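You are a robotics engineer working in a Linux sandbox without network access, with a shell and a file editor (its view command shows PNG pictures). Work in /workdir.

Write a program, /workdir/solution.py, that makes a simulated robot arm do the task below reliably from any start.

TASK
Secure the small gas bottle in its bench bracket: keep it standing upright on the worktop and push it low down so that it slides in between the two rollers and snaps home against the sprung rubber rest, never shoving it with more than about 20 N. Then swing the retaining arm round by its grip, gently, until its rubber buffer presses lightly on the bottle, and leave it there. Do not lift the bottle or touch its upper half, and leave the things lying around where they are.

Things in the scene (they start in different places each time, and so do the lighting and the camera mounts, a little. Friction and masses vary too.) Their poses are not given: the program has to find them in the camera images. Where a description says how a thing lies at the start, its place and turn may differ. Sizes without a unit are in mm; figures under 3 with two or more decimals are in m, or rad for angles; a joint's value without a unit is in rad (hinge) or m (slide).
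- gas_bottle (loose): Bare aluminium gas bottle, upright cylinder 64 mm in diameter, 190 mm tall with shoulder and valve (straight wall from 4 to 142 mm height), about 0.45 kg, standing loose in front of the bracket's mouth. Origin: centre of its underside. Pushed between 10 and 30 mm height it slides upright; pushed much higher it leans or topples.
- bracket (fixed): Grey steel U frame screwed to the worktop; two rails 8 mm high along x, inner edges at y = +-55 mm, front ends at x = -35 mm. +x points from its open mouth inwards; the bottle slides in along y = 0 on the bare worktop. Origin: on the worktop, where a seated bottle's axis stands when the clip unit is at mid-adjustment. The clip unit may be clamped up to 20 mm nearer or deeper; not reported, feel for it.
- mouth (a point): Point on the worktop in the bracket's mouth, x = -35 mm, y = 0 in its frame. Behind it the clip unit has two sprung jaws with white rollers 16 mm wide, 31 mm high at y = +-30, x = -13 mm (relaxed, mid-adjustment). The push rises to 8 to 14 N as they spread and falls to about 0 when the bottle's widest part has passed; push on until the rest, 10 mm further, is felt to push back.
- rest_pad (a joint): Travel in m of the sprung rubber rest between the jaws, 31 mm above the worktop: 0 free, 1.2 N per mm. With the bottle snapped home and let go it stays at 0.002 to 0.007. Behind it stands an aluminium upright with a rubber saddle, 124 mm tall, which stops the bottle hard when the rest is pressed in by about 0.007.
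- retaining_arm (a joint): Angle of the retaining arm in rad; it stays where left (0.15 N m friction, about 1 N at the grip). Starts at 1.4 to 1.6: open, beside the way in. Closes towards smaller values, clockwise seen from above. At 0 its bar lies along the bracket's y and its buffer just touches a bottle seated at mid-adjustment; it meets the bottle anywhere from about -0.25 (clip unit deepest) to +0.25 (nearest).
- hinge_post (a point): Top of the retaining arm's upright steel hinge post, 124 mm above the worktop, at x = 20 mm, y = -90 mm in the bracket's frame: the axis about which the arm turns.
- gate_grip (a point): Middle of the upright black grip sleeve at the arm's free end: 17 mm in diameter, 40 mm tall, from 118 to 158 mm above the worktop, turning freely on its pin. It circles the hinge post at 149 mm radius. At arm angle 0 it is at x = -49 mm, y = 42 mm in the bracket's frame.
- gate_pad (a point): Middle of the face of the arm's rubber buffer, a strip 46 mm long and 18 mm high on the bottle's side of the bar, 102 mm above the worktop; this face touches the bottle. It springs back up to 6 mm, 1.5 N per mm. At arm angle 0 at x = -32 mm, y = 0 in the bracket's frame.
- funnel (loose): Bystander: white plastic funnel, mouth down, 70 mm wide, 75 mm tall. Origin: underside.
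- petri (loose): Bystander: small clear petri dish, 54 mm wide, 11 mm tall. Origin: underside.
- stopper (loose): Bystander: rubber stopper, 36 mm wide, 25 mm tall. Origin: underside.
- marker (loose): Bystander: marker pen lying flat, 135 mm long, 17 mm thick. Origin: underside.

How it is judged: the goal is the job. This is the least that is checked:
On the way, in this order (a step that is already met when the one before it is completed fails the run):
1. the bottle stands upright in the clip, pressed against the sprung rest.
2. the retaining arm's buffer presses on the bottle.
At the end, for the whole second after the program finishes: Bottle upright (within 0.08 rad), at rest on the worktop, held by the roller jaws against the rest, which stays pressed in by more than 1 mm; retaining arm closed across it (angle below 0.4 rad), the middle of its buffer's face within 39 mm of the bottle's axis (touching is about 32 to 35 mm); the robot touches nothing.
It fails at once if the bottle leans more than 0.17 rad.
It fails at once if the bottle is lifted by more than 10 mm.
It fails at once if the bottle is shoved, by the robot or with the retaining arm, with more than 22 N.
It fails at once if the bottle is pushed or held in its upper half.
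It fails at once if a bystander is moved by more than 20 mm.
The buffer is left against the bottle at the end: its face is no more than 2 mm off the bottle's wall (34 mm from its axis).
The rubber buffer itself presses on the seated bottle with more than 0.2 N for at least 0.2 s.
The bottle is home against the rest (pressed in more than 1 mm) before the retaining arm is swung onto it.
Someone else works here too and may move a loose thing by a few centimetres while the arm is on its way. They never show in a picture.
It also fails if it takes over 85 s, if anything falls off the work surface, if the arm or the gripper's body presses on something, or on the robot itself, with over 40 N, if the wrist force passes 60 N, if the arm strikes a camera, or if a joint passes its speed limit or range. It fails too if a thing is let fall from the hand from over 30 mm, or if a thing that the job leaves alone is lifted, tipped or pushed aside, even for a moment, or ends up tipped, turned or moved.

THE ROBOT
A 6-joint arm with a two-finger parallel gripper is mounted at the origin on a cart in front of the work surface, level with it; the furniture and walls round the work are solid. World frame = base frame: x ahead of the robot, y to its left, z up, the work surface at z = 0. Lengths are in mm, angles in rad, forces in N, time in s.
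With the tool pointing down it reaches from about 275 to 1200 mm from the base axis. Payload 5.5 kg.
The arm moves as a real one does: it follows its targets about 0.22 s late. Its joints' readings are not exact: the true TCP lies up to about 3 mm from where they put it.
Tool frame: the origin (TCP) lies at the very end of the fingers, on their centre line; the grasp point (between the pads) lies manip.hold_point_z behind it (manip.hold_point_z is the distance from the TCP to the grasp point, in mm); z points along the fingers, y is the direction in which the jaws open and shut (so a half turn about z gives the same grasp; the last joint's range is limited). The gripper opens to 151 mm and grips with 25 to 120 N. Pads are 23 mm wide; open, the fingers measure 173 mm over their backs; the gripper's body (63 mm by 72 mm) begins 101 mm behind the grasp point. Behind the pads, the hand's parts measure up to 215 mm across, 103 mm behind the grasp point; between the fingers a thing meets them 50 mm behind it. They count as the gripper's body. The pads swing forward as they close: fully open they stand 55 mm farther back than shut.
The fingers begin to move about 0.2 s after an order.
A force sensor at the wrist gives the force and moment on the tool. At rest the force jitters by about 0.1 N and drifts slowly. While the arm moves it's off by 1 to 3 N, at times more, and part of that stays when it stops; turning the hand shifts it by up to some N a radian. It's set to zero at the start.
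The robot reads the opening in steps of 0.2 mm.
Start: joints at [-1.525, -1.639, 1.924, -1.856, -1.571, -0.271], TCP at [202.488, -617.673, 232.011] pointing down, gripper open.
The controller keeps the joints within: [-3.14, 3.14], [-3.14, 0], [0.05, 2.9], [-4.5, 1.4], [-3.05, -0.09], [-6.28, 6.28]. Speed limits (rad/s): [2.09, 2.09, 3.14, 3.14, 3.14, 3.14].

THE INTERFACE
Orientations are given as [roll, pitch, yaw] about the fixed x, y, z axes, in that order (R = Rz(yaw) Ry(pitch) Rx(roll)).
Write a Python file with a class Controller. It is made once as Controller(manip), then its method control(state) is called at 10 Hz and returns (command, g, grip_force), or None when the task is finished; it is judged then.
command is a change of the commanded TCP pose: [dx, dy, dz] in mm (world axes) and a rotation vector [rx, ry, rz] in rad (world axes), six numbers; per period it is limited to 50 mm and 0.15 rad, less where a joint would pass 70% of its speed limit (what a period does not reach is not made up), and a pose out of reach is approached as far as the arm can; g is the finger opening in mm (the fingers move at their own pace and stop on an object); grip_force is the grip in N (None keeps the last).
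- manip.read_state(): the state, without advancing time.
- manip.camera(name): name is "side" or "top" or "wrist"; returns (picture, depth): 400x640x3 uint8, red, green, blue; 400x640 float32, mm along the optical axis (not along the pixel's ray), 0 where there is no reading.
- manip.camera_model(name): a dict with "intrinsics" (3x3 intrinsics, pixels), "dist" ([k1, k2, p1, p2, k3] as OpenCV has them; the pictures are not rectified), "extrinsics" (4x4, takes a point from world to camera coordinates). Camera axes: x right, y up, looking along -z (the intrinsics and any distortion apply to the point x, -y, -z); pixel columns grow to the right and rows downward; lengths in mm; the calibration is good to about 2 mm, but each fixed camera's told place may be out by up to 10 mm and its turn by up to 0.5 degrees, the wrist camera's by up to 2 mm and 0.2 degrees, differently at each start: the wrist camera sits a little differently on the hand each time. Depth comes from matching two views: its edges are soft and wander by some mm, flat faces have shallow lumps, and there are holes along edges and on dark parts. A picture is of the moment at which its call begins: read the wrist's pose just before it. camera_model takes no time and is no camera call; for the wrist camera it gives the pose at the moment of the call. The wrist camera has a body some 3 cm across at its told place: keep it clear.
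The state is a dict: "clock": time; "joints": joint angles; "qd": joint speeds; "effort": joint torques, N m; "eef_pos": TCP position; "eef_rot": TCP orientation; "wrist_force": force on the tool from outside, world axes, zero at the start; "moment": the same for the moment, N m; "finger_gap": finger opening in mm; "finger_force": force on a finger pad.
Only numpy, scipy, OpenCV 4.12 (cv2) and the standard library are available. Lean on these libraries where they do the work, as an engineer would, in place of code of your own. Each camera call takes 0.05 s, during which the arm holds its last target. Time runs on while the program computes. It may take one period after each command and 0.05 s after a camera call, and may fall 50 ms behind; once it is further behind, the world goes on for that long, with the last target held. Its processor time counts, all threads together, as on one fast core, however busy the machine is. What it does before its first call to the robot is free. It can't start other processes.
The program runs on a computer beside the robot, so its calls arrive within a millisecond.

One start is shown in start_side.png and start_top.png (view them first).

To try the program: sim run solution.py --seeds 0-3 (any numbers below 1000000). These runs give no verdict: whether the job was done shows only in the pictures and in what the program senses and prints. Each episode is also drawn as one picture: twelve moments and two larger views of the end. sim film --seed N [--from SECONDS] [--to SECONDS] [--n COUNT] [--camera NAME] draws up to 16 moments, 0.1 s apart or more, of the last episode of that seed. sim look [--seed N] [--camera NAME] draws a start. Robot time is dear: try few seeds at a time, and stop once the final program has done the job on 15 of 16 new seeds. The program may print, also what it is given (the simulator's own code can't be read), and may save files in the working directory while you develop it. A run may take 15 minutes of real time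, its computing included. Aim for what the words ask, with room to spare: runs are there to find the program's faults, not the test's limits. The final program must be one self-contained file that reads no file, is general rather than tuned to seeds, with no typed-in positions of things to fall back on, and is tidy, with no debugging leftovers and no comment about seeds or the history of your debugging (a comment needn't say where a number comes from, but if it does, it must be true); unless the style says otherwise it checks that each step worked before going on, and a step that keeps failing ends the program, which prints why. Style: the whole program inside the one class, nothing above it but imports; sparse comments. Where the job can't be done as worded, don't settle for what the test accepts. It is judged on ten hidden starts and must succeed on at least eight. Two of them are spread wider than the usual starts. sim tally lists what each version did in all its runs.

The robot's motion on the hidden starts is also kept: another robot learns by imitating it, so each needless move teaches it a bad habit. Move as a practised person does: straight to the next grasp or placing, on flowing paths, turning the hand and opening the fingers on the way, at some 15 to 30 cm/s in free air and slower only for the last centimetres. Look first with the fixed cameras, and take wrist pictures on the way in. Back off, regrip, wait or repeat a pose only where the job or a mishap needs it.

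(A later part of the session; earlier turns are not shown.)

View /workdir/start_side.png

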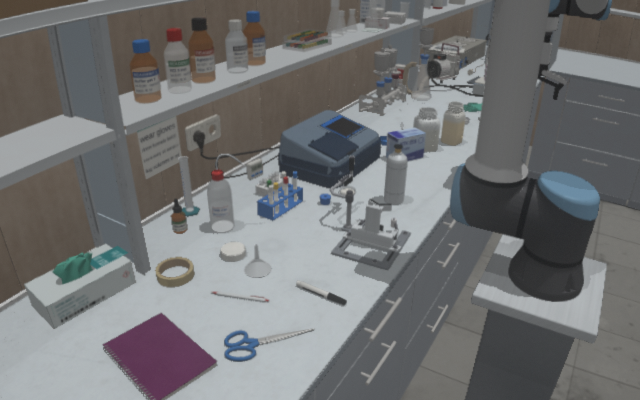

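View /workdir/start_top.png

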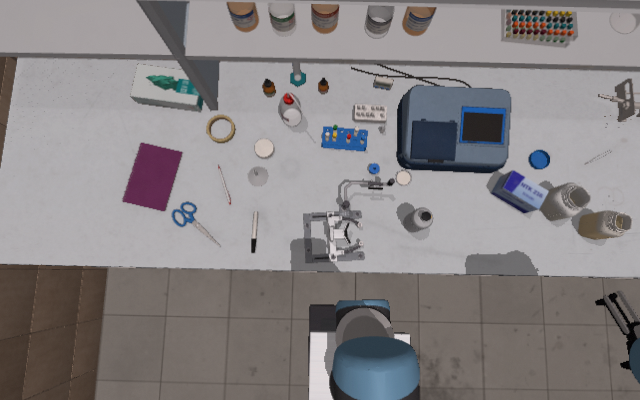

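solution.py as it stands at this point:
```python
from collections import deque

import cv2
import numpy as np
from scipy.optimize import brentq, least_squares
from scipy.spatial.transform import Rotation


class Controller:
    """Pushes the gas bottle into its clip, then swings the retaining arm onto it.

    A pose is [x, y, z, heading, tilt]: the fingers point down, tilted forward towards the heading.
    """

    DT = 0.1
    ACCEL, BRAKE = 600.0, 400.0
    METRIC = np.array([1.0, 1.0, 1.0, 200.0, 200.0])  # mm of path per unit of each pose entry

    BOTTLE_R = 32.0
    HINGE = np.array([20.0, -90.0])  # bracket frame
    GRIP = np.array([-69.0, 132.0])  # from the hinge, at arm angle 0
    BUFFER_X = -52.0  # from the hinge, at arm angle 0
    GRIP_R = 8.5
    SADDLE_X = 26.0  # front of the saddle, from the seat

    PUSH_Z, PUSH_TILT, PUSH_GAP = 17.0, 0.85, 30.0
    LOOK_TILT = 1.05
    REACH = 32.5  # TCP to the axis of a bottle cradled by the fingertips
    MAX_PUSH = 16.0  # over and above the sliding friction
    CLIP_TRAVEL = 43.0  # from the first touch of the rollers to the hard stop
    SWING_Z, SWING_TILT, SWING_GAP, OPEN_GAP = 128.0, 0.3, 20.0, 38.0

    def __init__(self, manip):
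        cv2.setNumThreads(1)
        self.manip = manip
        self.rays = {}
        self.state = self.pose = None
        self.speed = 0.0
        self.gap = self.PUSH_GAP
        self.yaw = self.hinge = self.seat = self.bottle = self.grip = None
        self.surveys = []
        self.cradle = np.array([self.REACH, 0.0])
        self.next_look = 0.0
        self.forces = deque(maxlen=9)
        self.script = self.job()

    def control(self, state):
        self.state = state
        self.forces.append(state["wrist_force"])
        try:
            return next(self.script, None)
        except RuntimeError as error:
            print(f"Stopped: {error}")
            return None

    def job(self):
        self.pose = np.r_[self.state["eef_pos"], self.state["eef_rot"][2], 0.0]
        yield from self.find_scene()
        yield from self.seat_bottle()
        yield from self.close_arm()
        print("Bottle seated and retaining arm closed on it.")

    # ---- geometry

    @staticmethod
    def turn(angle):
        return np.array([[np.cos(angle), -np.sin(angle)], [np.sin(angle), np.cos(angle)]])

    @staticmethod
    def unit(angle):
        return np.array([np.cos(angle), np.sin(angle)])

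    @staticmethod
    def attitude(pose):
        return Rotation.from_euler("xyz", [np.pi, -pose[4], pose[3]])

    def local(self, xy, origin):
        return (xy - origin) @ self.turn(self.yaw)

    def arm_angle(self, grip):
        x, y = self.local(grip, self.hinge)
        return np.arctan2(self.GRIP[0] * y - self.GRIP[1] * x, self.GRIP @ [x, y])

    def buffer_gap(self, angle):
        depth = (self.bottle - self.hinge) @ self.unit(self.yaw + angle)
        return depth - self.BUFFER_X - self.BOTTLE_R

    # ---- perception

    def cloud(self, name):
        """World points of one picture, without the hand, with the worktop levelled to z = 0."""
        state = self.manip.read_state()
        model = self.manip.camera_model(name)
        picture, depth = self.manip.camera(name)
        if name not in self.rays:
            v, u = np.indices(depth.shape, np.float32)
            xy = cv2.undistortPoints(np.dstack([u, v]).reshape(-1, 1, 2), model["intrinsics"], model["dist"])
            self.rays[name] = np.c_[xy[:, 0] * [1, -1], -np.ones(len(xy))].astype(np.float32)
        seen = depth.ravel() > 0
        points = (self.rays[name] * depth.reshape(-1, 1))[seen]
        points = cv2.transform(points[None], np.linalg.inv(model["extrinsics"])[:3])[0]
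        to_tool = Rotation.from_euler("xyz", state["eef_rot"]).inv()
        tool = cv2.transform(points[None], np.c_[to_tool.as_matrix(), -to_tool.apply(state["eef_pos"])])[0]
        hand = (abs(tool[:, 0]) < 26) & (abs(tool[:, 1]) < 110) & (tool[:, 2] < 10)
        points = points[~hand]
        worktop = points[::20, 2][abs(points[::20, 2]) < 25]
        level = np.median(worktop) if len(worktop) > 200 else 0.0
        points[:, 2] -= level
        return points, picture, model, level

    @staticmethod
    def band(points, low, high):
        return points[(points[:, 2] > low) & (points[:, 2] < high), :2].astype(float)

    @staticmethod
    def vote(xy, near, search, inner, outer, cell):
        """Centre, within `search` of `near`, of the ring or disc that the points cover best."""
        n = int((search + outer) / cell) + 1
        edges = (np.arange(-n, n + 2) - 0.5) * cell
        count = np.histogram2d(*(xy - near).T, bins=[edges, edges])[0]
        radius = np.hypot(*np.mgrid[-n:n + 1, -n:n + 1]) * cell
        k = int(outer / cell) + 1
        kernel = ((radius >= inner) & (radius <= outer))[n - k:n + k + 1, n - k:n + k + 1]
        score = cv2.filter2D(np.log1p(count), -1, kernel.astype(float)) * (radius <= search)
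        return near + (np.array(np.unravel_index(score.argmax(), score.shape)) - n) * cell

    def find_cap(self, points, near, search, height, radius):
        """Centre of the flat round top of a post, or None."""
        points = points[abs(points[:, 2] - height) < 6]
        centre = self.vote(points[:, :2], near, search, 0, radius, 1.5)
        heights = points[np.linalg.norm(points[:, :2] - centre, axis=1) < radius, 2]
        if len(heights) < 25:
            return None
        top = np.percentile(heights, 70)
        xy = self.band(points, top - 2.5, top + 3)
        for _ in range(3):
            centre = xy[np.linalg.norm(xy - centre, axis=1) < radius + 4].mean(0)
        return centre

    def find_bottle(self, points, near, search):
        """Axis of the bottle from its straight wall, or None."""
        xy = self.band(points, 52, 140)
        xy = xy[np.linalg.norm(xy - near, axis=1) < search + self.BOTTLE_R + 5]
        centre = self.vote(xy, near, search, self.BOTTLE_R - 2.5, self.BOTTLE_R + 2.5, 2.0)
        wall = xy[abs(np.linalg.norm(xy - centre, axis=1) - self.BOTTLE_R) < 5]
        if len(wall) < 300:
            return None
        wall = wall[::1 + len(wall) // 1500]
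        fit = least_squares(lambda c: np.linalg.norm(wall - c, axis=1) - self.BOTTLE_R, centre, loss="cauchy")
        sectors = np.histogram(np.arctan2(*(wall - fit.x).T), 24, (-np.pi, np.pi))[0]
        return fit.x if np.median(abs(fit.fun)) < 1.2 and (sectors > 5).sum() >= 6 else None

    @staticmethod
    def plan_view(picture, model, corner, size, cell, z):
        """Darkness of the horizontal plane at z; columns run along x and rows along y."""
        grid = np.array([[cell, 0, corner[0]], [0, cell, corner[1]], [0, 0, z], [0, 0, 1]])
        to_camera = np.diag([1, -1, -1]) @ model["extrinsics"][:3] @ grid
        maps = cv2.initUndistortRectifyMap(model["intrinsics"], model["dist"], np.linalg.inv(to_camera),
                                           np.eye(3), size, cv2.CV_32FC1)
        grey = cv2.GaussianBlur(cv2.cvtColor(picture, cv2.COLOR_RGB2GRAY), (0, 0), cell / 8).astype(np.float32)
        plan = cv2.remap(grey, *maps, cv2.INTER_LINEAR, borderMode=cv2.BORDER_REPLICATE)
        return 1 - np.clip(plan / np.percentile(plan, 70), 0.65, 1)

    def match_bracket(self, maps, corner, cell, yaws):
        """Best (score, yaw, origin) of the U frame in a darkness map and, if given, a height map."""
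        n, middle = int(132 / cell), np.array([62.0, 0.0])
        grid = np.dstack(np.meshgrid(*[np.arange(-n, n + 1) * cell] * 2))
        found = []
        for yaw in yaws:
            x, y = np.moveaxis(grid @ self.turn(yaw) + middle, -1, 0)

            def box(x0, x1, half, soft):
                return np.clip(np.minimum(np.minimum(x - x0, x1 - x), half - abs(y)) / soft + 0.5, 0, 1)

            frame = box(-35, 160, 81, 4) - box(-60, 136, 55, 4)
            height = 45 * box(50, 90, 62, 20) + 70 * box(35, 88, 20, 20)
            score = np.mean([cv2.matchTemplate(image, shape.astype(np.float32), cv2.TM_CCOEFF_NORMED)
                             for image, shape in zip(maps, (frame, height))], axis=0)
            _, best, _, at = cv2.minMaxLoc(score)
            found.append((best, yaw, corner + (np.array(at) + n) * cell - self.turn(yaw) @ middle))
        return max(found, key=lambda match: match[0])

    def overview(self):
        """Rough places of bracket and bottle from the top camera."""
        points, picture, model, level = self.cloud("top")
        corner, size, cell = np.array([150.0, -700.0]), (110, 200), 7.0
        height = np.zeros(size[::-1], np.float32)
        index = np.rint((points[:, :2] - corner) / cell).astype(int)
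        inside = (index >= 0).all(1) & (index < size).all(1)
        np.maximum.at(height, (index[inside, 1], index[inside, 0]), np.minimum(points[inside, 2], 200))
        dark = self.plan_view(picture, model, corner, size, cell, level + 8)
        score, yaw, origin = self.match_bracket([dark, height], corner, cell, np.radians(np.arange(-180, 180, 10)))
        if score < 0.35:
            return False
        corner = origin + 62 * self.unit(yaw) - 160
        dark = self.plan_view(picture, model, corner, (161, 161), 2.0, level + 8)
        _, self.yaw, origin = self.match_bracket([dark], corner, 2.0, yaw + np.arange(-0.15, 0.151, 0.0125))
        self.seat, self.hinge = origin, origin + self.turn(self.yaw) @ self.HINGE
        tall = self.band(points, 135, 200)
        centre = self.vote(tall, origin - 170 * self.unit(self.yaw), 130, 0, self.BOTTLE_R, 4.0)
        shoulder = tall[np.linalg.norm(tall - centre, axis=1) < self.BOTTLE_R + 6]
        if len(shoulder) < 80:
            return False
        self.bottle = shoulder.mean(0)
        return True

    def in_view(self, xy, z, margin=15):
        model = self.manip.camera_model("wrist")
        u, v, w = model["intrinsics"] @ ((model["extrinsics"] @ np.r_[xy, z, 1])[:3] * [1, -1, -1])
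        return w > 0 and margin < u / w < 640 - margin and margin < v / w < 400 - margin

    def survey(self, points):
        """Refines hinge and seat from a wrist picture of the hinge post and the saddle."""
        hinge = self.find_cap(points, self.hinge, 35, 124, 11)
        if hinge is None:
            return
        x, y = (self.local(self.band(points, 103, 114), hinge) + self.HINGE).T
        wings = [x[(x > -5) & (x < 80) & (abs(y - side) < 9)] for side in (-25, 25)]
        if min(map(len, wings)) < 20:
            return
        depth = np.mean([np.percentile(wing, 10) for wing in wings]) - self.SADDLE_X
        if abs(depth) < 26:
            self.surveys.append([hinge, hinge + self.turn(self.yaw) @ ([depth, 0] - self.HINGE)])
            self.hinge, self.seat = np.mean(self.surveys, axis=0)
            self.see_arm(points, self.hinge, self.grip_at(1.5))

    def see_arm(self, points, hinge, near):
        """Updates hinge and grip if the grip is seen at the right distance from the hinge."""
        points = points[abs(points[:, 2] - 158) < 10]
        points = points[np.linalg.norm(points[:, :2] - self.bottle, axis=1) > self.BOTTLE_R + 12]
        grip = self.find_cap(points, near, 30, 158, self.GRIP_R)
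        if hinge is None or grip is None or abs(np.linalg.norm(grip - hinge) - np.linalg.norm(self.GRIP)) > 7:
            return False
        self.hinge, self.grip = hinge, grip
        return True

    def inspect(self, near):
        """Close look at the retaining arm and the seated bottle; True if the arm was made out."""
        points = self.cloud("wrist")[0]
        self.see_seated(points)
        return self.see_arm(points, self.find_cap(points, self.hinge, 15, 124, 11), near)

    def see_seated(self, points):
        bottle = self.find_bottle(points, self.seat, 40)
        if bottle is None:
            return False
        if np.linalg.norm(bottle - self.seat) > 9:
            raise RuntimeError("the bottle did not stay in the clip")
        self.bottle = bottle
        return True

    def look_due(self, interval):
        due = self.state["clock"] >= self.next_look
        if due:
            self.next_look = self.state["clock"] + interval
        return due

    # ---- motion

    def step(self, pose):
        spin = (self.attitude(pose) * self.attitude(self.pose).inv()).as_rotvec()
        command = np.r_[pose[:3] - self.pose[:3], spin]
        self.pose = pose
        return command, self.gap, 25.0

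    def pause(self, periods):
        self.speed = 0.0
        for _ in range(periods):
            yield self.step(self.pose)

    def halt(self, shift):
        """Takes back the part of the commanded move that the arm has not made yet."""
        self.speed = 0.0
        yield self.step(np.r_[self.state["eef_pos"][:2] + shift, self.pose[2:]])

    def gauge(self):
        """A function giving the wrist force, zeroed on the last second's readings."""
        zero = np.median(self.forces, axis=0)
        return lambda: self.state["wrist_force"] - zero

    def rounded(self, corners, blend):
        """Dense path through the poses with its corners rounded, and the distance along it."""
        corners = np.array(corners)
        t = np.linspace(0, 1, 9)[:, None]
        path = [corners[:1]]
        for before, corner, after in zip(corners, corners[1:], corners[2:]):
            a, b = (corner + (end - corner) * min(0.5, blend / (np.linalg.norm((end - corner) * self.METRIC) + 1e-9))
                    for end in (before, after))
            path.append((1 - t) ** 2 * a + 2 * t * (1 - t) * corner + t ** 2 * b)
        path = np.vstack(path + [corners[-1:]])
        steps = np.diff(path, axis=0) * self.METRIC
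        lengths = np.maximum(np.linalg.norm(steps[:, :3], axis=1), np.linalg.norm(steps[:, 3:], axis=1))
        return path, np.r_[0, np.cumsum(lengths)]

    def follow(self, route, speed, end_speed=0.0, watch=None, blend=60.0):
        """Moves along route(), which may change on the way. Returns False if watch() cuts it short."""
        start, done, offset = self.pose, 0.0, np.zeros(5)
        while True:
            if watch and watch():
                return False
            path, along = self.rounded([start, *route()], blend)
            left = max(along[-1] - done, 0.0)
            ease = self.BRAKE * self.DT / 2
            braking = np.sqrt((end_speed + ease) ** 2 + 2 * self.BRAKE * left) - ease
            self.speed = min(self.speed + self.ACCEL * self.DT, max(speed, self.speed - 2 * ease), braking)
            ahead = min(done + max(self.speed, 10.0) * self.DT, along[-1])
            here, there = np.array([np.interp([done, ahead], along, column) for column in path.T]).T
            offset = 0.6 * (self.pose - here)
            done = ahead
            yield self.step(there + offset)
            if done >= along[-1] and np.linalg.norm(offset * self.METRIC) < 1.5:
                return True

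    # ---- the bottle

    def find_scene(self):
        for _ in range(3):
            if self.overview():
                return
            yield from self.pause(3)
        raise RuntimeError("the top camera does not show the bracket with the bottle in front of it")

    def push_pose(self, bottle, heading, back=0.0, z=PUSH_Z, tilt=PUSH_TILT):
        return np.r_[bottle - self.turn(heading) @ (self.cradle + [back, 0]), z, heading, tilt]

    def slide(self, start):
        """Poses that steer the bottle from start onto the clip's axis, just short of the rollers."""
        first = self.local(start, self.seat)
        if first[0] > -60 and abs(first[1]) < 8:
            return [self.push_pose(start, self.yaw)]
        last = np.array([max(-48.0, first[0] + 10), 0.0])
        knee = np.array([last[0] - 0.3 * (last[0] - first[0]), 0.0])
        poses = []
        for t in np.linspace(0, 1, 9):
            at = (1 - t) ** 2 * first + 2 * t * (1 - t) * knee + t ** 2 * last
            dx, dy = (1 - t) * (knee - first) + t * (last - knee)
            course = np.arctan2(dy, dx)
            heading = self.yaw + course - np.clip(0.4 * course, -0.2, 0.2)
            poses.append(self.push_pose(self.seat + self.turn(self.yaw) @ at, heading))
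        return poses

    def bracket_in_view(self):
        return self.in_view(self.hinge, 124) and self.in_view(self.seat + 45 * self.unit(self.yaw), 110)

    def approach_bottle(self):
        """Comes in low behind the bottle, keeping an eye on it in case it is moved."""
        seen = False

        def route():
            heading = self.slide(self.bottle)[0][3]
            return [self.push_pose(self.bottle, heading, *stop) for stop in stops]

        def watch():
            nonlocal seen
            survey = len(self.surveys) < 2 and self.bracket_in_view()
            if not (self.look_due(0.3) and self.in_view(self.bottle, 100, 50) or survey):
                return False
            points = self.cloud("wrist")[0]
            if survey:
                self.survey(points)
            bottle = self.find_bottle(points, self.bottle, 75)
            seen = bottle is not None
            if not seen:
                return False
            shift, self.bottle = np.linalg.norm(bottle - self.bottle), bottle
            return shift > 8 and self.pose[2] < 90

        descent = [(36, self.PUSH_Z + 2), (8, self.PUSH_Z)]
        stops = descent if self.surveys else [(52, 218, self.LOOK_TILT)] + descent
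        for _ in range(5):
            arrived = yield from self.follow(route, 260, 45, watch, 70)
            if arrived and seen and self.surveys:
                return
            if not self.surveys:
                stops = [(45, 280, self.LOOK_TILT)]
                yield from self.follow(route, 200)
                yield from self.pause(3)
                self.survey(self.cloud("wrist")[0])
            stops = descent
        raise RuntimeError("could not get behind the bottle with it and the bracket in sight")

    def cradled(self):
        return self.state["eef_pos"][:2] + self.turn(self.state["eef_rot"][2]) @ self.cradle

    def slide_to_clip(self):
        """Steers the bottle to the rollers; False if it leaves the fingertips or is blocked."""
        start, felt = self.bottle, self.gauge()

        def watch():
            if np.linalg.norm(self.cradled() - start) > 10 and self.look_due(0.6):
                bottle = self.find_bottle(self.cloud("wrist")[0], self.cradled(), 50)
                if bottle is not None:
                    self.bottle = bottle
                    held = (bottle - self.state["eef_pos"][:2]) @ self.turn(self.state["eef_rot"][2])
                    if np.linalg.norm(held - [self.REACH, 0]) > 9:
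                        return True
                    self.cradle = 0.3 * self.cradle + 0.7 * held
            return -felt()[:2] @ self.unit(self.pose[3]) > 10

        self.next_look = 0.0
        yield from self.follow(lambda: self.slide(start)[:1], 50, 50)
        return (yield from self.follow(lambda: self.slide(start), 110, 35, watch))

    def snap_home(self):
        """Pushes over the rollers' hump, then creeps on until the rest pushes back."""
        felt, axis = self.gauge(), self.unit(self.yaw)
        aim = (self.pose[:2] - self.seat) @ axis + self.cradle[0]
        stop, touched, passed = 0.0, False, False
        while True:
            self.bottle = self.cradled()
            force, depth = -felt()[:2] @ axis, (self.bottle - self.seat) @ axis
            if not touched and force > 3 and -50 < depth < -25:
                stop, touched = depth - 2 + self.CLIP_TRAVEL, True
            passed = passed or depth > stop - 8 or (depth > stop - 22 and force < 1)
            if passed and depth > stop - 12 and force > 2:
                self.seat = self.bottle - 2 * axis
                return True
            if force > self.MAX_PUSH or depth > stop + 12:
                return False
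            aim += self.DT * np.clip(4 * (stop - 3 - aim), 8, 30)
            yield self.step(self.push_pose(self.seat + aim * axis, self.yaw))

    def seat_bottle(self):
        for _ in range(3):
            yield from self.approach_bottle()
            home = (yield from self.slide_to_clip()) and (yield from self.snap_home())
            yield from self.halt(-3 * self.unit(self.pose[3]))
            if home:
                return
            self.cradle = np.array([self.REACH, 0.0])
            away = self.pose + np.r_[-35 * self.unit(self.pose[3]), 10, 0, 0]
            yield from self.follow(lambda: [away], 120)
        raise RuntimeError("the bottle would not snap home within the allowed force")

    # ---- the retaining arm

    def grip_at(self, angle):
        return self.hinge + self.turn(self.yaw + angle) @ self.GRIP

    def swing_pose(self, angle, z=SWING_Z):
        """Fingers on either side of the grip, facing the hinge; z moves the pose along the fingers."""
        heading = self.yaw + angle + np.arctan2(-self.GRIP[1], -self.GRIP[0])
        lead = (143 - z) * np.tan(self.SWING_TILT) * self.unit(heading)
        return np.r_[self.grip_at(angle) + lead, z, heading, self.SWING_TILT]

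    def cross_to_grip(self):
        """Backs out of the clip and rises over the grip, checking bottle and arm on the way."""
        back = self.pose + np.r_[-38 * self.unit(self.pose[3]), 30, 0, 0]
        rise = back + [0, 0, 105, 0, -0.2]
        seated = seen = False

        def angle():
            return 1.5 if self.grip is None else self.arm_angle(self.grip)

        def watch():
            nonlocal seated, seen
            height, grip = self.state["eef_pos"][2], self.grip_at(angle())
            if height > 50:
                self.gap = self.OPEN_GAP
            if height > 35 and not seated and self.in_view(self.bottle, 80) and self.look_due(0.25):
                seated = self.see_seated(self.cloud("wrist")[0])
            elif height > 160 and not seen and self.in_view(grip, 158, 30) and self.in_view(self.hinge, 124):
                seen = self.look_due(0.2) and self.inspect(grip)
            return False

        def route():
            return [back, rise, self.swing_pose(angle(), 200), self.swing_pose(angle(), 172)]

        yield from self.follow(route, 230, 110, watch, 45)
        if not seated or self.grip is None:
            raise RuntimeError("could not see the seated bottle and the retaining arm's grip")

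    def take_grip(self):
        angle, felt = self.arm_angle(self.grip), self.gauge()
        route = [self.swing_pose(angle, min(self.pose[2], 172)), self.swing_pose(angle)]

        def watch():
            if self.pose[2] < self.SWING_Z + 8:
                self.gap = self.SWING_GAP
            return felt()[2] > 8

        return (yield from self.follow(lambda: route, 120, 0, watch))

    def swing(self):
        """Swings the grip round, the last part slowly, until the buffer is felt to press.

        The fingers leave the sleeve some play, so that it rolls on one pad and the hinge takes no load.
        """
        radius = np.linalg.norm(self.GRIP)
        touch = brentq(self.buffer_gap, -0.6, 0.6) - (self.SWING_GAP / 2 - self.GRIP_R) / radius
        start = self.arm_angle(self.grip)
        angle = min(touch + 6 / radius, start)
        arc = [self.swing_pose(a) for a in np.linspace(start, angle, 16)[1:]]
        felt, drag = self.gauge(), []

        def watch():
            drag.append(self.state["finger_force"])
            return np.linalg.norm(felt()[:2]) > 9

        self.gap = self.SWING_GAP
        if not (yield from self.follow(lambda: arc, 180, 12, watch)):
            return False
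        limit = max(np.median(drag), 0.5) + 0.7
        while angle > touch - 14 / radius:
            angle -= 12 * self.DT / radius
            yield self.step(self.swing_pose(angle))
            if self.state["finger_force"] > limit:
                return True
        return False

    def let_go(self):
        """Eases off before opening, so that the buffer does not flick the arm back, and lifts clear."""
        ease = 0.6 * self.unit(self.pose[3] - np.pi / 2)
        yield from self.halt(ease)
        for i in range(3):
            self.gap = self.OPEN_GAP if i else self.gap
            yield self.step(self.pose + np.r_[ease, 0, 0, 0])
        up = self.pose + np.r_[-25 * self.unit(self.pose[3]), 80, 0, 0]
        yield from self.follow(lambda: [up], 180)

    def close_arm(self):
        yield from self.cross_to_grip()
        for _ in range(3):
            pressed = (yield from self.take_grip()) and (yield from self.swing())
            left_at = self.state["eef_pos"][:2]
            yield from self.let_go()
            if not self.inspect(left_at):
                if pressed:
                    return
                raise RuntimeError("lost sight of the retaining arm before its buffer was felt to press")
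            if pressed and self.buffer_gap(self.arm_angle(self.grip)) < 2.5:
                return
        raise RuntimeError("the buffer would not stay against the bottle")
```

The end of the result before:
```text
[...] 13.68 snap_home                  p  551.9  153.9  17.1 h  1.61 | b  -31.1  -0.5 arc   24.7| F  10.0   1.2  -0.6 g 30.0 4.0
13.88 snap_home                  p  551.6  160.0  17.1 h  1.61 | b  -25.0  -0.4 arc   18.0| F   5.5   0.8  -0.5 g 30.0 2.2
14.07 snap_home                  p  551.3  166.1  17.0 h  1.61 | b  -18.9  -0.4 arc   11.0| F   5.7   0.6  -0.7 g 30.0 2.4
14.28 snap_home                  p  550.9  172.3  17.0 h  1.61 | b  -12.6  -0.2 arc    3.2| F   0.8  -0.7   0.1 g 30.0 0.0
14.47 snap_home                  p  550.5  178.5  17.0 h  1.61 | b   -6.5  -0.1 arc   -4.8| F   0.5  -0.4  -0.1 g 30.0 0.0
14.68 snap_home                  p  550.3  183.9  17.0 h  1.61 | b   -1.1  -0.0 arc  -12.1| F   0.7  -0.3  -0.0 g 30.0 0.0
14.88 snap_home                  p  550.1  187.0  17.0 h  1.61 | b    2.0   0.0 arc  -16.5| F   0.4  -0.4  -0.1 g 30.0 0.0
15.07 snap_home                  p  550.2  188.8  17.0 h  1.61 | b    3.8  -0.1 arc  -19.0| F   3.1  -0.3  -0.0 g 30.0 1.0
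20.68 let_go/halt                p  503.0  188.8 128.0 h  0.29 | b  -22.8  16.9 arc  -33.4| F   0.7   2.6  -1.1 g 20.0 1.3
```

```bash
cd /workdir; python3 - <<'E'
s=open('solution.py').read()
def rep(a,b):
    global s
    assert s.count(a)==1,a
    s=s.replace(a,b)
rep("if np.linalg.norm(self.cradled() - start) > 10 and","if (self.cradled() - start) @ self.unit(self.pose[3]) > 8 and")
rep('''            nonlocal seen
            survey =''','''            nonlocal seen
            if not self.surveys and self.pose[2] < 100:
                return True
            survey =''')
rep("start, done, offset = self.pose, 0.0, np.zeros(5)","start, done = self.pose, 0.0")
rep('''        print("Bottle seated and retaining arm closed on it.")
''','''
''')
s=s.replace("self.close_arm()\n\n\n","self.close_arm()\n\n")
rep('''            if not self.inspect(left_at):
                if pressed:
                    return
                raise RuntimeError("lost sight of the retaining arm before its buffer was felt to press")
            if pressed and self.buffer_gap(self.arm_angle(self.grip)) < 2.5:
                return
''','''            if not self.inspect(left_at):
                if not pressed:
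                    raise RuntimeError("lost sight of the retaining arm before its buffer was felt to press")
                print("Done: bottle home and buffer felt to press; the camera could not confirm it.")
                return
            gap = self.buffer_gap(self.arm_angle(self.grip))
            if pressed and gap < 2.5:
                print(f"Done: bottle home and buffer felt to press; the camera puts it {gap:.1f} mm off the wall.")
                return
''')
rep('''                self.seat = self.bottle - 2 * axis
''','''                self.seat = self.bottle - 2 * axis  # where the rest leaves it
''')
rep('''        def route():
            return [back, rise,''','''        def route():
            return [back, rise,''')
open('solution.py','w').write(s)
E
cat solution.py; awk 'length>120' solution.py; sim film --seed 6 --from 13.4 --to 15.2 --n 8 --camera wrist
```

```text
from collections import deque

import cv2
import numpy as np
from scipy.optimize import brentq, least_squares
from scipy.spatial.transform import Rotation


class Controller:
    """Pushes the gas bottle into its clip, then swings the retaining arm onto it.

    A pose is [x, y, z, heading, tilt]: the fingers point down, tilted forward towards the heading.
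    """

    DT = 0.1
    ACCEL, BRAKE = 600.0, 400.0
    METRIC = np.array([1.0, 1.0, 1.0, 200.0, 200.0])  # mm of path per unit of each pose entry

    BOTTLE_R = 32.0
    HINGE = np.array([20.0, -90.0])  # bracket frame
    GRIP = np.array([-69.0, 132.0])  # from the hinge, at arm angle 0
    BUFFER_X = -52.0  # from the hinge, at arm angle 0
    GRIP_R = 8.5
    SADDLE_X = 26.0  # front of the saddle, from the seat

    PUSH_Z, PUSH_TILT, PUSH_GAP = 17.0, 0.85, 30.0
    LOOK_TILT = 1.05
    REACH = 32.5  # TCP to the axis of a bottle cradled by the fingertips
    MAX_PUSH = 16.0  # over and above the sliding friction
    CLIP_TRAVEL = 43.0  # from the first touch of the rollers to the hard stop
    SWING_Z, SWING_TILT, SWING_GAP, OPEN_GAP = 128.0, 0.3, 20.0, 38.0

    def __init__(self, manip):
        cv2.setNumThreads(1)
        self.manip = manip
        self.rays = {}
        self.state = self.pose = None
        self.speed = 0.0
        self.gap = self.PUSH_GAP
        self.yaw = self.hinge = self.seat = self.bottle = self.grip = None
        self.surveys = []
        self.cradle = np.array([self.REACH, 0.0])
        self.next_look = 0.0
        self.forces = deque(maxlen=9)
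        self.script = self.job()

    def control(self, state):
        self.state = state
        self.forces.append(state["wrist_force"])
        try:
            return next(self.script, None)
        except RuntimeError as error:
            print(f"Stopped: {error}")
            return None

    def job(self):
        self.pose = np.r_[self.state["eef_pos"], self.state["eef_rot"][2], 0.0]
        yield from self.find_scene()
        yield from self.seat_bottle()
        yield from self.close_arm()

    # ---- geometry

    @staticmethod
    def turn(angle):
        return np.array([[np.cos(angle), -np.sin(angle)], [np.sin(angle), np.cos(angle)]])

    @staticmethod
    def unit(angle):
        return np.array([np.cos(angle), np.sin(angle)])

    @staticmethod
    def attitude(pose):
        return Rotation.from_euler("xyz", [np.pi, -pose[4], pose[3]])

    def local(self, xy, origin):
        return (xy - origin) @ self.turn(self.yaw)

    def arm_angle(self, grip):
        x, y = self.local(grip, self.hinge)
        return np.arctan2(self.GRIP[0] * y - self.GRIP[1] * x, self.GRIP @ [x, y])

    def buffer_gap(self, angle):
        depth = (self.bottle - self.hinge) @ self.unit(self.yaw + angle)
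        return depth - self.BUFFER_X - self.BOTTLE_R

    # ---- perception

    def cloud(self, name):
        """World points of one picture, without the hand, with the worktop levelled to z = 0."""
        state = self.manip.read_state()
        model = self.manip.camera_model(name)
        picture, depth = self.manip.camera(name)
        if name not in self.rays:
            v, u = np.indices(depth.shape, np.float32)
            xy = cv2.undistortPoints(np.dstack([u, v]).reshape(-1, 1, 2), model["intrinsics"], model["dist"])
            self.rays[name] = np.c_[xy[:, 0] * [1, -1], -np.ones(len(xy))].astype(np.float32)
        seen = depth.ravel() > 0
        points = (self.rays[name] * depth.reshape(-1, 1))[seen]
        points = cv2.transform(points[None], np.linalg.inv(model["extrinsics"])[:3])[0]
        to_tool = Rotation.from_euler("xyz", state["eef_rot"]).inv()
        tool = cv2.transform(points[None], np.c_[to_tool.as_matrix(), -to_tool.apply(state["eef_pos"])])[0]
        hand = (abs(tool[:, 0]) < 26) & (abs(tool[:, 1]) < 110) & (tool[:, 2] < 10)
        points = points[~hand]
        worktop = points[::20, 2][abs(points[::20, 2]) < 25]
        level = np.median(worktop) if len(worktop) > 200 else 0.0
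        points[:, 2] -= level
        return points, picture, model, level

    @staticmethod
    def band(points, low, high):
        return points[(points[:, 2] > low) & (points[:, 2] < high), :2].astype(float)

    @staticmethod
    def vote(xy, near, search, inner, outer, cell):
        """Centre, within `search` of `near`, of the ring or disc that the points cover best."""
        n = int((search + outer) / cell) + 1
        edges = (np.arange(-n, n + 2) - 0.5) * cell
        count = np.histogram2d(*(xy - near).T, bins=[edges, edges])[0]
        radius = np.hypot(*np.mgrid[-n:n + 1, -n:n + 1]) * cell
        k = int(outer / cell) + 1
        kernel = ((radius >= inner) & (radius <= outer))[n - k:n + k + 1, n - k:n + k + 1]
        score = cv2.filter2D(np.log1p(count), -1, kernel.astype(float)) * (radius <= search)
        return near + (np.array(np.unravel_index(score.argmax(), score.shape)) - n) * cell

    def find_cap(self, points, near, search, height, radius):
        """Centre of the flat round top of a post, or None."""
        points = points[abs(points[:, 2] - height) < 6]
        centre = self.vote(points[:, :2], near, search, 0, radius, 1.5)
        heights = points[np.linalg.norm(points[:, :2] - centre, axis=1) < radius, 2]
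        if len(heights) < 25:
            return None
        top = np.percentile(heights, 70)
        xy = self.band(points, top - 2.5, top + 3)
        for _ in range(3):
            centre = xy[np.linalg.norm(xy - centre, axis=1) < radius + 4].mean(0)
        return centre

    def find_bottle(self, points, near, search):
        """Axis of the bottle from its straight wall, or None."""
        xy = self.band(points, 52, 140)
        xy = xy[np.linalg.norm(xy - near, axis=1) < search + self.BOTTLE_R + 5]
        centre = self.vote(xy, near, search, self.BOTTLE_R - 2.5, self.BOTTLE_R + 2.5, 2.0)
        wall = xy[abs(np.linalg.norm(xy - centre, axis=1) - self.BOTTLE_R) < 5]
        if len(wall) < 300:
            return None
        wall = wall[::1 + len(wall) // 1500]
        fit = least_squares(lambda c: np.linalg.norm(wall - c, axis=1) - self.BOTTLE_R, centre, loss="cauchy")
        sectors = np.histogram(np.arctan2(*(wall - fit.x).T), 24, (-np.pi, np.pi))[0]
        return fit.x if np.median(abs(fit.fun)) < 1.2 and (sectors > 5).sum() >= 6 else None

    @staticmethod
    def plan_view(picture, model, corner, size, cell, z):
        """Darkness of the horizontal plane at z; columns run along x and rows along y."""
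        grid = np.array([[cell, 0, corner[0]], [0, cell, corner[1]], [0, 0, z], [0, 0, 1]])
        to_camera = np.diag([1, -1, -1]) @ model["extrinsics"][:3] @ grid
        maps = cv2.initUndistortRectifyMap(model["intrinsics"], model["dist"], np.linalg.inv(to_camera),
                                           np.eye(3), size, cv2.CV_32FC1)
        grey = cv2.GaussianBlur(cv2.cvtColor(picture, cv2.COLOR_RGB2GRAY), (0, 0), cell / 8).astype(np.float32)
        plan = cv2.remap(grey, *maps, cv2.INTER_LINEAR, borderMode=cv2.BORDER_REPLICATE)
        return 1 - np.clip(plan / np.percentile(plan, 70), 0.65, 1)

    def match_bracket(self, maps, corner, cell, yaws):
        """Best (score, yaw, origin) of the U frame in a darkness map and, if given, a height map."""
        n, middle = int(132 / cell), np.array([62.0, 0.0])
        grid = np.dstack(np.meshgrid(*[np.arange(-n, n + 1) * cell] * 2))
        found = []
        for yaw in yaws:
            x, y = np.moveaxis(grid @ self.turn(yaw) + middle, -1, 0)

            def box(x0, x1, half, soft):
                return np.clip(np.minimum(np.minimum(x - x0, x1 - x), half - abs(y)) / soft + 0.5, 0, 1)

            frame = box(-35, 160, 81, 4) - box(-60, 136, 55, 4)
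            height = 45 * box(50, 90, 62, 20) + 70 * box(35, 88, 20, 20)
            score = np.mean([cv2.matchTemplate(image, shape.astype(np.float32), cv2.TM_CCOEFF_NORMED)
                             for image, shape in zip(maps, (frame, height))], axis=0)
            _, best, _, at = cv2.minMaxLoc(score)
            found.append((best, yaw, corner + (np.array(at) + n) * cell - self.turn(yaw) @ middle))
        return max(found, key=lambda match: match[0])

    def overview(self):
        """Rough places of bracket and bottle from the top camera."""
        points, picture, model, level = self.cloud("top")
        corner, size, cell = np.array([150.0, -700.0]), (110, 200), 7.0
        height = np.zeros(size[::-1], np.float32)
        index = np.rint((points[:, :2] - corner) / cell).astype(int)
        inside = (index >= 0).all(1) & (index < size).all(1)
        np.maximum.at(height, (index[inside, 1], index[inside, 0]), np.minimum(points[inside, 2], 200))
        dark = self.plan_view(picture, model, corner, size, cell, level + 8)
        score, yaw, origin = self.match_bracket([dark, height], corner, cell, np.radians(np.arange(-180, 180, 10)))
        if score < 0.35:
            return False
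        corner = origin + 62 * self.unit(yaw) - 160
        dark = self.plan_view(picture, model, corner, (161, 161), 2.0, level + 8)
        _, self.yaw, origin = self.match_bracket([dark], corner, 2.0, yaw + np.arange(-0.15, 0.151, 0.0125))
        self.seat, self.hinge = origin, origin + self.turn(self.yaw) @ self.HINGE
        tall = self.band(points, 135, 200)
        centre = self.vote(tall, origin - 170 * self.unit(self.yaw), 130, 0, self.BOTTLE_R, 4.0)
        shoulder = tall[np.linalg.norm(tall - centre, axis=1) < self.BOTTLE_R + 6]
        if len(shoulder) < 80:
            return False
        self.bottle = shoulder.mean(0)
        return True

    def in_view(self, xy, z, margin=15):
        model = self.manip.camera_model("wrist")
        u, v, w = model["intrinsics"] @ ((model["extrinsics"] @ np.r_[xy, z, 1])[:3] * [1, -1, -1])
        return w > 0 and margin < u / w < 640 - margin and margin < v / w < 400 - margin

    def survey(self, points):
        """Refines hinge and seat from a wrist picture of the hinge post and the saddle."""
        hinge = self.find_cap(points, self.hinge, 35, 124, 11)
        if hinge is None:
            return
        x, y = (self.local(self.band(points, 103, 114), hinge) + self.HINGE).T
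        wings = [x[(x > -5) & (x < 80) & (abs(y - side) < 9)] for side in (-25, 25)]
        if min(map(len, wings)) < 20:
            return
        depth = np.mean([np.percentile(wing, 10) for wing in wings]) - self.SADDLE_X
        if abs(depth) < 26:
            self.surveys.append([hinge, hinge + self.turn(self.yaw) @ ([depth, 0] - self.HINGE)])
            self.hinge, self.seat = np.mean(self.surveys, axis=0)
            self.see_arm(points, self.hinge, self.grip_at(1.5))

    def see_arm(self, points, hinge, near):
        """Updates hinge and grip if the grip is seen at the right distance from the hinge."""
        points = points[abs(points[:, 2] - 158) < 10]
        points = points[np.linalg.norm(points[:, :2] - self.bottle, axis=1) > self.BOTTLE_R + 12]
        grip = self.find_cap(points, near, 30, 158, self.GRIP_R)
        if hinge is None or grip is None or abs(np.linalg.norm(grip - hinge) - np.linalg.norm(self.GRIP)) > 7:
            return False
        self.hinge, self.grip = hinge, grip
        return True

    def inspect(self, near):
        """Close look at the retaining arm and the seated bottle; True if the arm was made out."""
        points = self.cloud("wrist")[0]
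        self.see_seated(points)
        return self.see_arm(points, self.find_cap(points, self.hinge, 15, 124, 11), near)

    def see_seated(self, points):
        bottle = self.find_bottle(points, self.seat, 40)
        if bottle is None:
            return False
        if np.linalg.norm(bottle - self.seat) > 9:
            raise RuntimeError("the bottle did not stay in the clip")
        self.bottle = bottle
        return True

    def look_due(self, interval):
        due = self.state["clock"] >= self.next_look
        if due:
            self.next_look = self.state["clock"] + interval
        return due

    # ---- motion

    def step(self, pose):
        spin = (self.attitude(pose) * self.attitude(self.pose).inv()).as_rotvec()
        command = np.r_[pose[:3] - self.pose[:3], spin]
        self.pose = pose
        return command, self.gap, 25.0

    def pause(self, periods):
        self.speed = 0.0
        for _ in range(periods):
            yield self.step(self.pose)

    def halt(self, shift):
        """Takes back the part of the commanded move that the arm has not made yet."""
        self.speed = 0.0
        yield self.step(np.r_[self.state["eef_pos"][:2] + shift, self.pose[2:]])

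    def gauge(self):
        """A function giving the wrist force, zeroed on the last second's readings."""
        zero = np.median(self.forces, axis=0)
        return lambda: self.state["wrist_force"] - zero

    def rounded(self, corners, blend):
        """Dense path through the poses with its corners rounded, and the distance along it."""
        corners = np.array(corners)
        t = np.linspace(0, 1, 9)[:, None]
        path = [corners[:1]]
        for before, corner, after in zip(corners, corners[1:], corners[2:]):
            a, b = (corner + (end - corner) * min(0.5, blend / (np.linalg.norm((end - corner) * self.METRIC) + 1e-9))
                    for end in (before, after))
            path.append((1 - t) ** 2 * a + 2 * t * (1 - t) * corner + t ** 2 * b)
        path = np.vstack(path + [corners[-1:]])
        steps = np.diff(path, axis=0) * self.METRIC
        lengths = np.maximum(np.linalg.norm(steps[:, :3], axis=1), np.linalg.norm(steps[:, 3:], axis=1))
        return path, np.r_[0, np.cumsum(lengths)]

    def follow(self, route, speed, end_speed=0.0, watch=None, blend=60.0):
        """Moves along route(), which may change on the way. Returns False if watch() cuts it short."""
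        start, done = self.pose, 0.0
        while True:
            if watch and watch():
                return False
            path, along = self.rounded([start, *route()], blend)
            left = max(along[-1] - done, 0.0)
            ease = self.BRAKE * self.DT / 2
            braking = np.sqrt((end_speed + ease) ** 2 + 2 * self.BRAKE * left) - ease
            self.speed = min(self.speed + self.ACCEL * self.DT, max(speed, self.speed - 2 * ease), braking)
            ahead = min(done + max(self.speed, 10.0) * self.DT, along[-1])
            here, there = np.array([np.interp([done, ahead], along, column) for column in path.T]).T
            offset = 0.6 * (self.pose - here)
            done = ahead
            yield self.step(there + offset)
            if done >= along[-1] and np.linalg.norm(offset * self.METRIC) < 1.5:
                return True

    # ---- the bottle

    def find_scene(self):
        for _ in range(3):
            if self.overview():
                return
            yield from self.pause(3)
        raise RuntimeError("the top camera does not show the bracket with the bottle in front of it")

    def push_pose(self, bottle, heading, back=0.0, z=PUSH_Z, tilt=PUSH_TILT):
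        return np.r_[bottle - self.turn(heading) @ (self.cradle + [back, 0]), z, heading, tilt]

    def slide(self, start):
        """Poses that steer the bottle from start onto the clip's axis, just short of the rollers."""
        first = self.local(start, self.seat)
        if first[0] > -60 and abs(first[1]) < 8:
            return [self.push_pose(start, self.yaw)]
        last = np.array([max(-48.0, first[0] + 10), 0.0])
        knee = np.array([last[0] - 0.3 * (last[0] - first[0]), 0.0])
        poses = []
        for t in np.linspace(0, 1, 9):
            at = (1 - t) ** 2 * first + 2 * t * (1 - t) * knee + t ** 2 * last
            dx, dy = (1 - t) * (knee - first) + t * (last - knee)
            course = np.arctan2(dy, dx)
            heading = self.yaw + course - np.clip(0.4 * course, -0.2, 0.2)
            poses.append(self.push_pose(self.seat + self.turn(self.yaw) @ at, heading))
        return poses

    def bracket_in_view(self):
        return self.in_view(self.hinge, 124) and self.in_view(self.seat + 45 * self.unit(self.yaw), 110)

    def approach_bottle(self):
        """Comes in low behind the bottle, keeping an eye on it in case it is moved."""
        seen = False

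        def route():
            heading = self.slide(self.bottle)[0][3]
            return [self.push_pose(self.bottle, heading, *stop) for stop in stops]

        def watch():
            nonlocal seen
            if not self.surveys and self.pose[2] < 100:
                return True
            survey = len(self.surveys) < 2 and self.bracket_in_view()
            if not (self.look_due(0.3) and self.in_view(self.bottle, 100, 50) or survey):
                return False
            points = self.cloud("wrist")[0]
            if survey:
                self.survey(points)
            bottle = self.find_bottle(points, self.bottle, 75)
            seen = bottle is not None
            if not seen:
                return False
            shift, self.bottle = np.linalg.norm(bottle - self.bottle), bottle
            return shift > 8 and self.pose[2] < 90

        descent = [(36, self.PUSH_Z + 2), (8, self.PUSH_Z)]
        stops = descent if self.surveys else [(52, 218, self.LOOK_TILT)] + descent
        for _ in range(5):
            arrived = yield from self.follow(route, 260, 45, watch, 70)
            if arrived and seen and self.surveys:
                return
            if not self.surveys:
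                stops = [(45, 280, self.LOOK_TILT)]
                yield from self.follow(route, 200)
                yield from self.pause(3)
                self.survey(self.cloud("wrist")[0])
            stops = descent
        raise RuntimeError("could not get behind the bottle with it and the bracket in sight")

    def cradled(self):
        return self.state["eef_pos"][:2] + self.turn(self.state["eef_rot"][2]) @ self.cradle

    def slide_to_clip(self):
        """Steers the bottle to the rollers; False if it leaves the fingertips or is blocked."""
        start, felt = self.bottle, self.gauge()

        def watch():
            if (self.cradled() - start) @ self.unit(self.pose[3]) > 8 and self.look_due(0.6):
                bottle = self.find_bottle(self.cloud("wrist")[0], self.cradled(), 50)
                if bottle is not None:
                    self.bottle = bottle
                    held = (bottle - self.state["eef_pos"][:2]) @ self.turn(self.state["eef_rot"][2])
                    if np.linalg.norm(held - [self.REACH, 0]) > 9:
                        return True
                    self.cradle = 0.3 * self.cradle + 0.7 * held
            return -felt()[:2] @ self.unit(self.pose[3]) > 10

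        self.next_look = 0.0
        yield from self.follow(lambda: self.slide(start)[:1], 50, 50)
        return (yield from self.follow(lambda: self.slide(start), 110, 35, watch))

    def snap_home(self):
        """Pushes over the rollers' hump, then creeps on until the rest pushes back."""
        felt, axis = self.gauge(), self.unit(self.yaw)
        aim = (self.pose[:2] - self.seat) @ axis + self.cradle[0]
        stop, touched, passed = 0.0, False, False
        while True:
            self.bottle = self.cradled()
            force, depth = -felt()[:2] @ axis, (self.bottle - self.seat) @ axis
            if not touched and force > 3 and -50 < depth < -25:
                stop, touched = depth - 2 + self.CLIP_TRAVEL, True
            passed = passed or depth > stop - 8 or (depth > stop - 22 and force < 1)
            if passed and depth > stop - 12 and force > 2:
                self.seat = self.bottle - 2 * axis  # where the rest leaves it
                return True
            if force > self.MAX_PUSH or depth > stop + 12:
                return False
            aim += self.DT * np.clip(4 * (stop - 3 - aim), 8, 30)
            yield self.step(self.push_pose(self.seat + aim * axis, self.yaw))

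    def seat_bottle(self):
        for _ in range(3):
            yield from self.approach_bottle()
            home = (yield from self.slide_to_clip()) and (yield from self.snap_home())
            yield from self.halt(-3 * self.unit(self.pose[3]))
            if home:
                return
            self.cradle = np.array([self.REACH, 0.0])
            away = self.pose + np.r_[-35 * self.unit(self.pose[3]), 10, 0, 0]
            yield from self.follow(lambda: [away], 120)
        raise RuntimeError("the bottle would not snap home within the allowed force")

    # ---- the retaining arm

    def grip_at(self, angle):
        return self.hinge + self.turn(self.yaw + angle) @ self.GRIP

    def swing_pose(self, angle, z=SWING_Z):
        """Fingers on either side of the grip, facing the hinge; z moves the pose along the fingers."""
        heading = self.yaw + angle + np.arctan2(-self.GRIP[1], -self.GRIP[0])
        lead = (143 - z) * np.tan(self.SWING_TILT) * self.unit(heading)
        return np.r_[self.grip_at(angle) + lead, z, heading, self.SWING_TILT]

    def cross_to_grip(self):
        """Backs out of the clip and rises over the grip, checking bottle and arm on the way."""
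        back = self.pose + np.r_[-38 * self.unit(self.pose[3]), 30, 0, 0]
        rise = back + [0, 0, 105, 0, -0.2]
        seated = seen = False

        def angle():
            return 1.5 if self.grip is None else self.arm_angle(self.grip)

        def watch():
            nonlocal seated, seen
            height, grip = self.state["eef_pos"][2], self.grip_at(angle())
            if height > 50:
                self.gap = self.OPEN_GAP
            if height > 35 and not seated and self.in_view(self.bottle, 80) and self.look_due(0.25):
                seated = self.see_seated(self.cloud("wrist")[0])
            elif height > 160 and not seen and self.in_view(grip, 158, 30) and self.in_view(self.hinge, 124):
                seen = self.look_due(0.2) and self.inspect(grip)
            return False

        def route():
            return [back, rise, self.swing_pose(angle(), 200), self.swing_pose(angle(), 172)]

        yield from self.follow(route, 230, 110, watch, 45)
        if not seated or self.grip is None:
            raise RuntimeError("could not see the seated bottle and the retaining arm's grip")

    def take_grip(self):
        angle, felt = self.arm_angle(self.grip), self.gauge()
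        route = [self.swing_pose(angle, min(self.pose[2], 172)), self.swing_pose(angle)]

        def watch():
            if self.pose[2] < self.SWING_Z + 8:
                self.gap = self.SWING_GAP
            return felt()[2] > 8

        return (yield from self.follow(lambda: route, 120, 0, watch))

    def swing(self):
        """Swings the grip round, the last part slowly, until the buffer is felt to press.

        The fingers leave the sleeve some play, so that it rolls on one pad and the hinge takes no load.
        """
        radius = np.linalg.norm(self.GRIP)
        touch = brentq(self.buffer_gap, -0.6, 0.6) - (self.SWING_GAP / 2 - self.GRIP_R) / radius
        start = self.arm_angle(self.grip)
        angle = min(touch + 6 / radius, start)
        arc = [self.swing_pose(a) for a in np.linspace(start, angle, 16)[1:]]
        felt, drag = self.gauge(), []

        def watch():
            drag.append(self.state["finger_force"])
            return np.linalg.norm(felt()[:2]) > 9

        self.gap = self.SWING_GAP
        if not (yield from self.follow(lambda: arc, 180, 12, watch)):
            return False
        limit = max(np.median(drag), 0.5) + 0.7
        while angle > touch - 14 / radius:
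            angle -= 12 * self.DT / radius
            yield self.step(self.swing_pose(angle))
            if self.state["finger_force"] > limit:
                return True
        return False

    def let_go(self):
        """Eases off before opening, so that the buffer does not flick the arm back, and lifts clear."""
        ease = 0.6 * self.unit(self.pose[3] - np.pi / 2)
        yield from self.halt(ease)
        for i in range(3):
            self.gap = self.OPEN_GAP if i else self.gap
            yield self.step(self.pose + np.r_[ease, 0, 0, 0])
        up = self.pose + np.r_[-25 * self.unit(self.pose[3]), 80, 0, 0]
        yield from self.follow(lambda: [up], 180)

    def close_arm(self):
        yield from self.cross_to_grip()
        for _ in range(3):
            pressed = (yield from self.take_grip()) and (yield from self.swing())
            left_at = self.state["eef_pos"][:2]
            yield from self.let_go()
            if not self.inspect(left_at):
                if not pressed:
                    raise RuntimeError("lost sight of the retaining arm before its buffer was felt to press")
                print("Done: bottle home and buffer felt to press; the camera could not confirm it.")
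                return
            gap = self.buffer_gap(self.arm_angle(self.grip))
            if pressed and gap < 2.5:
                print(f"Done: bottle home and buffer felt to press; the camera puts it {gap:.1f} mm off the wall.")
                return
        raise RuntimeError("the buffer would not stay against the bottle")
picture: /workdir/pics/part_1_6.png
```

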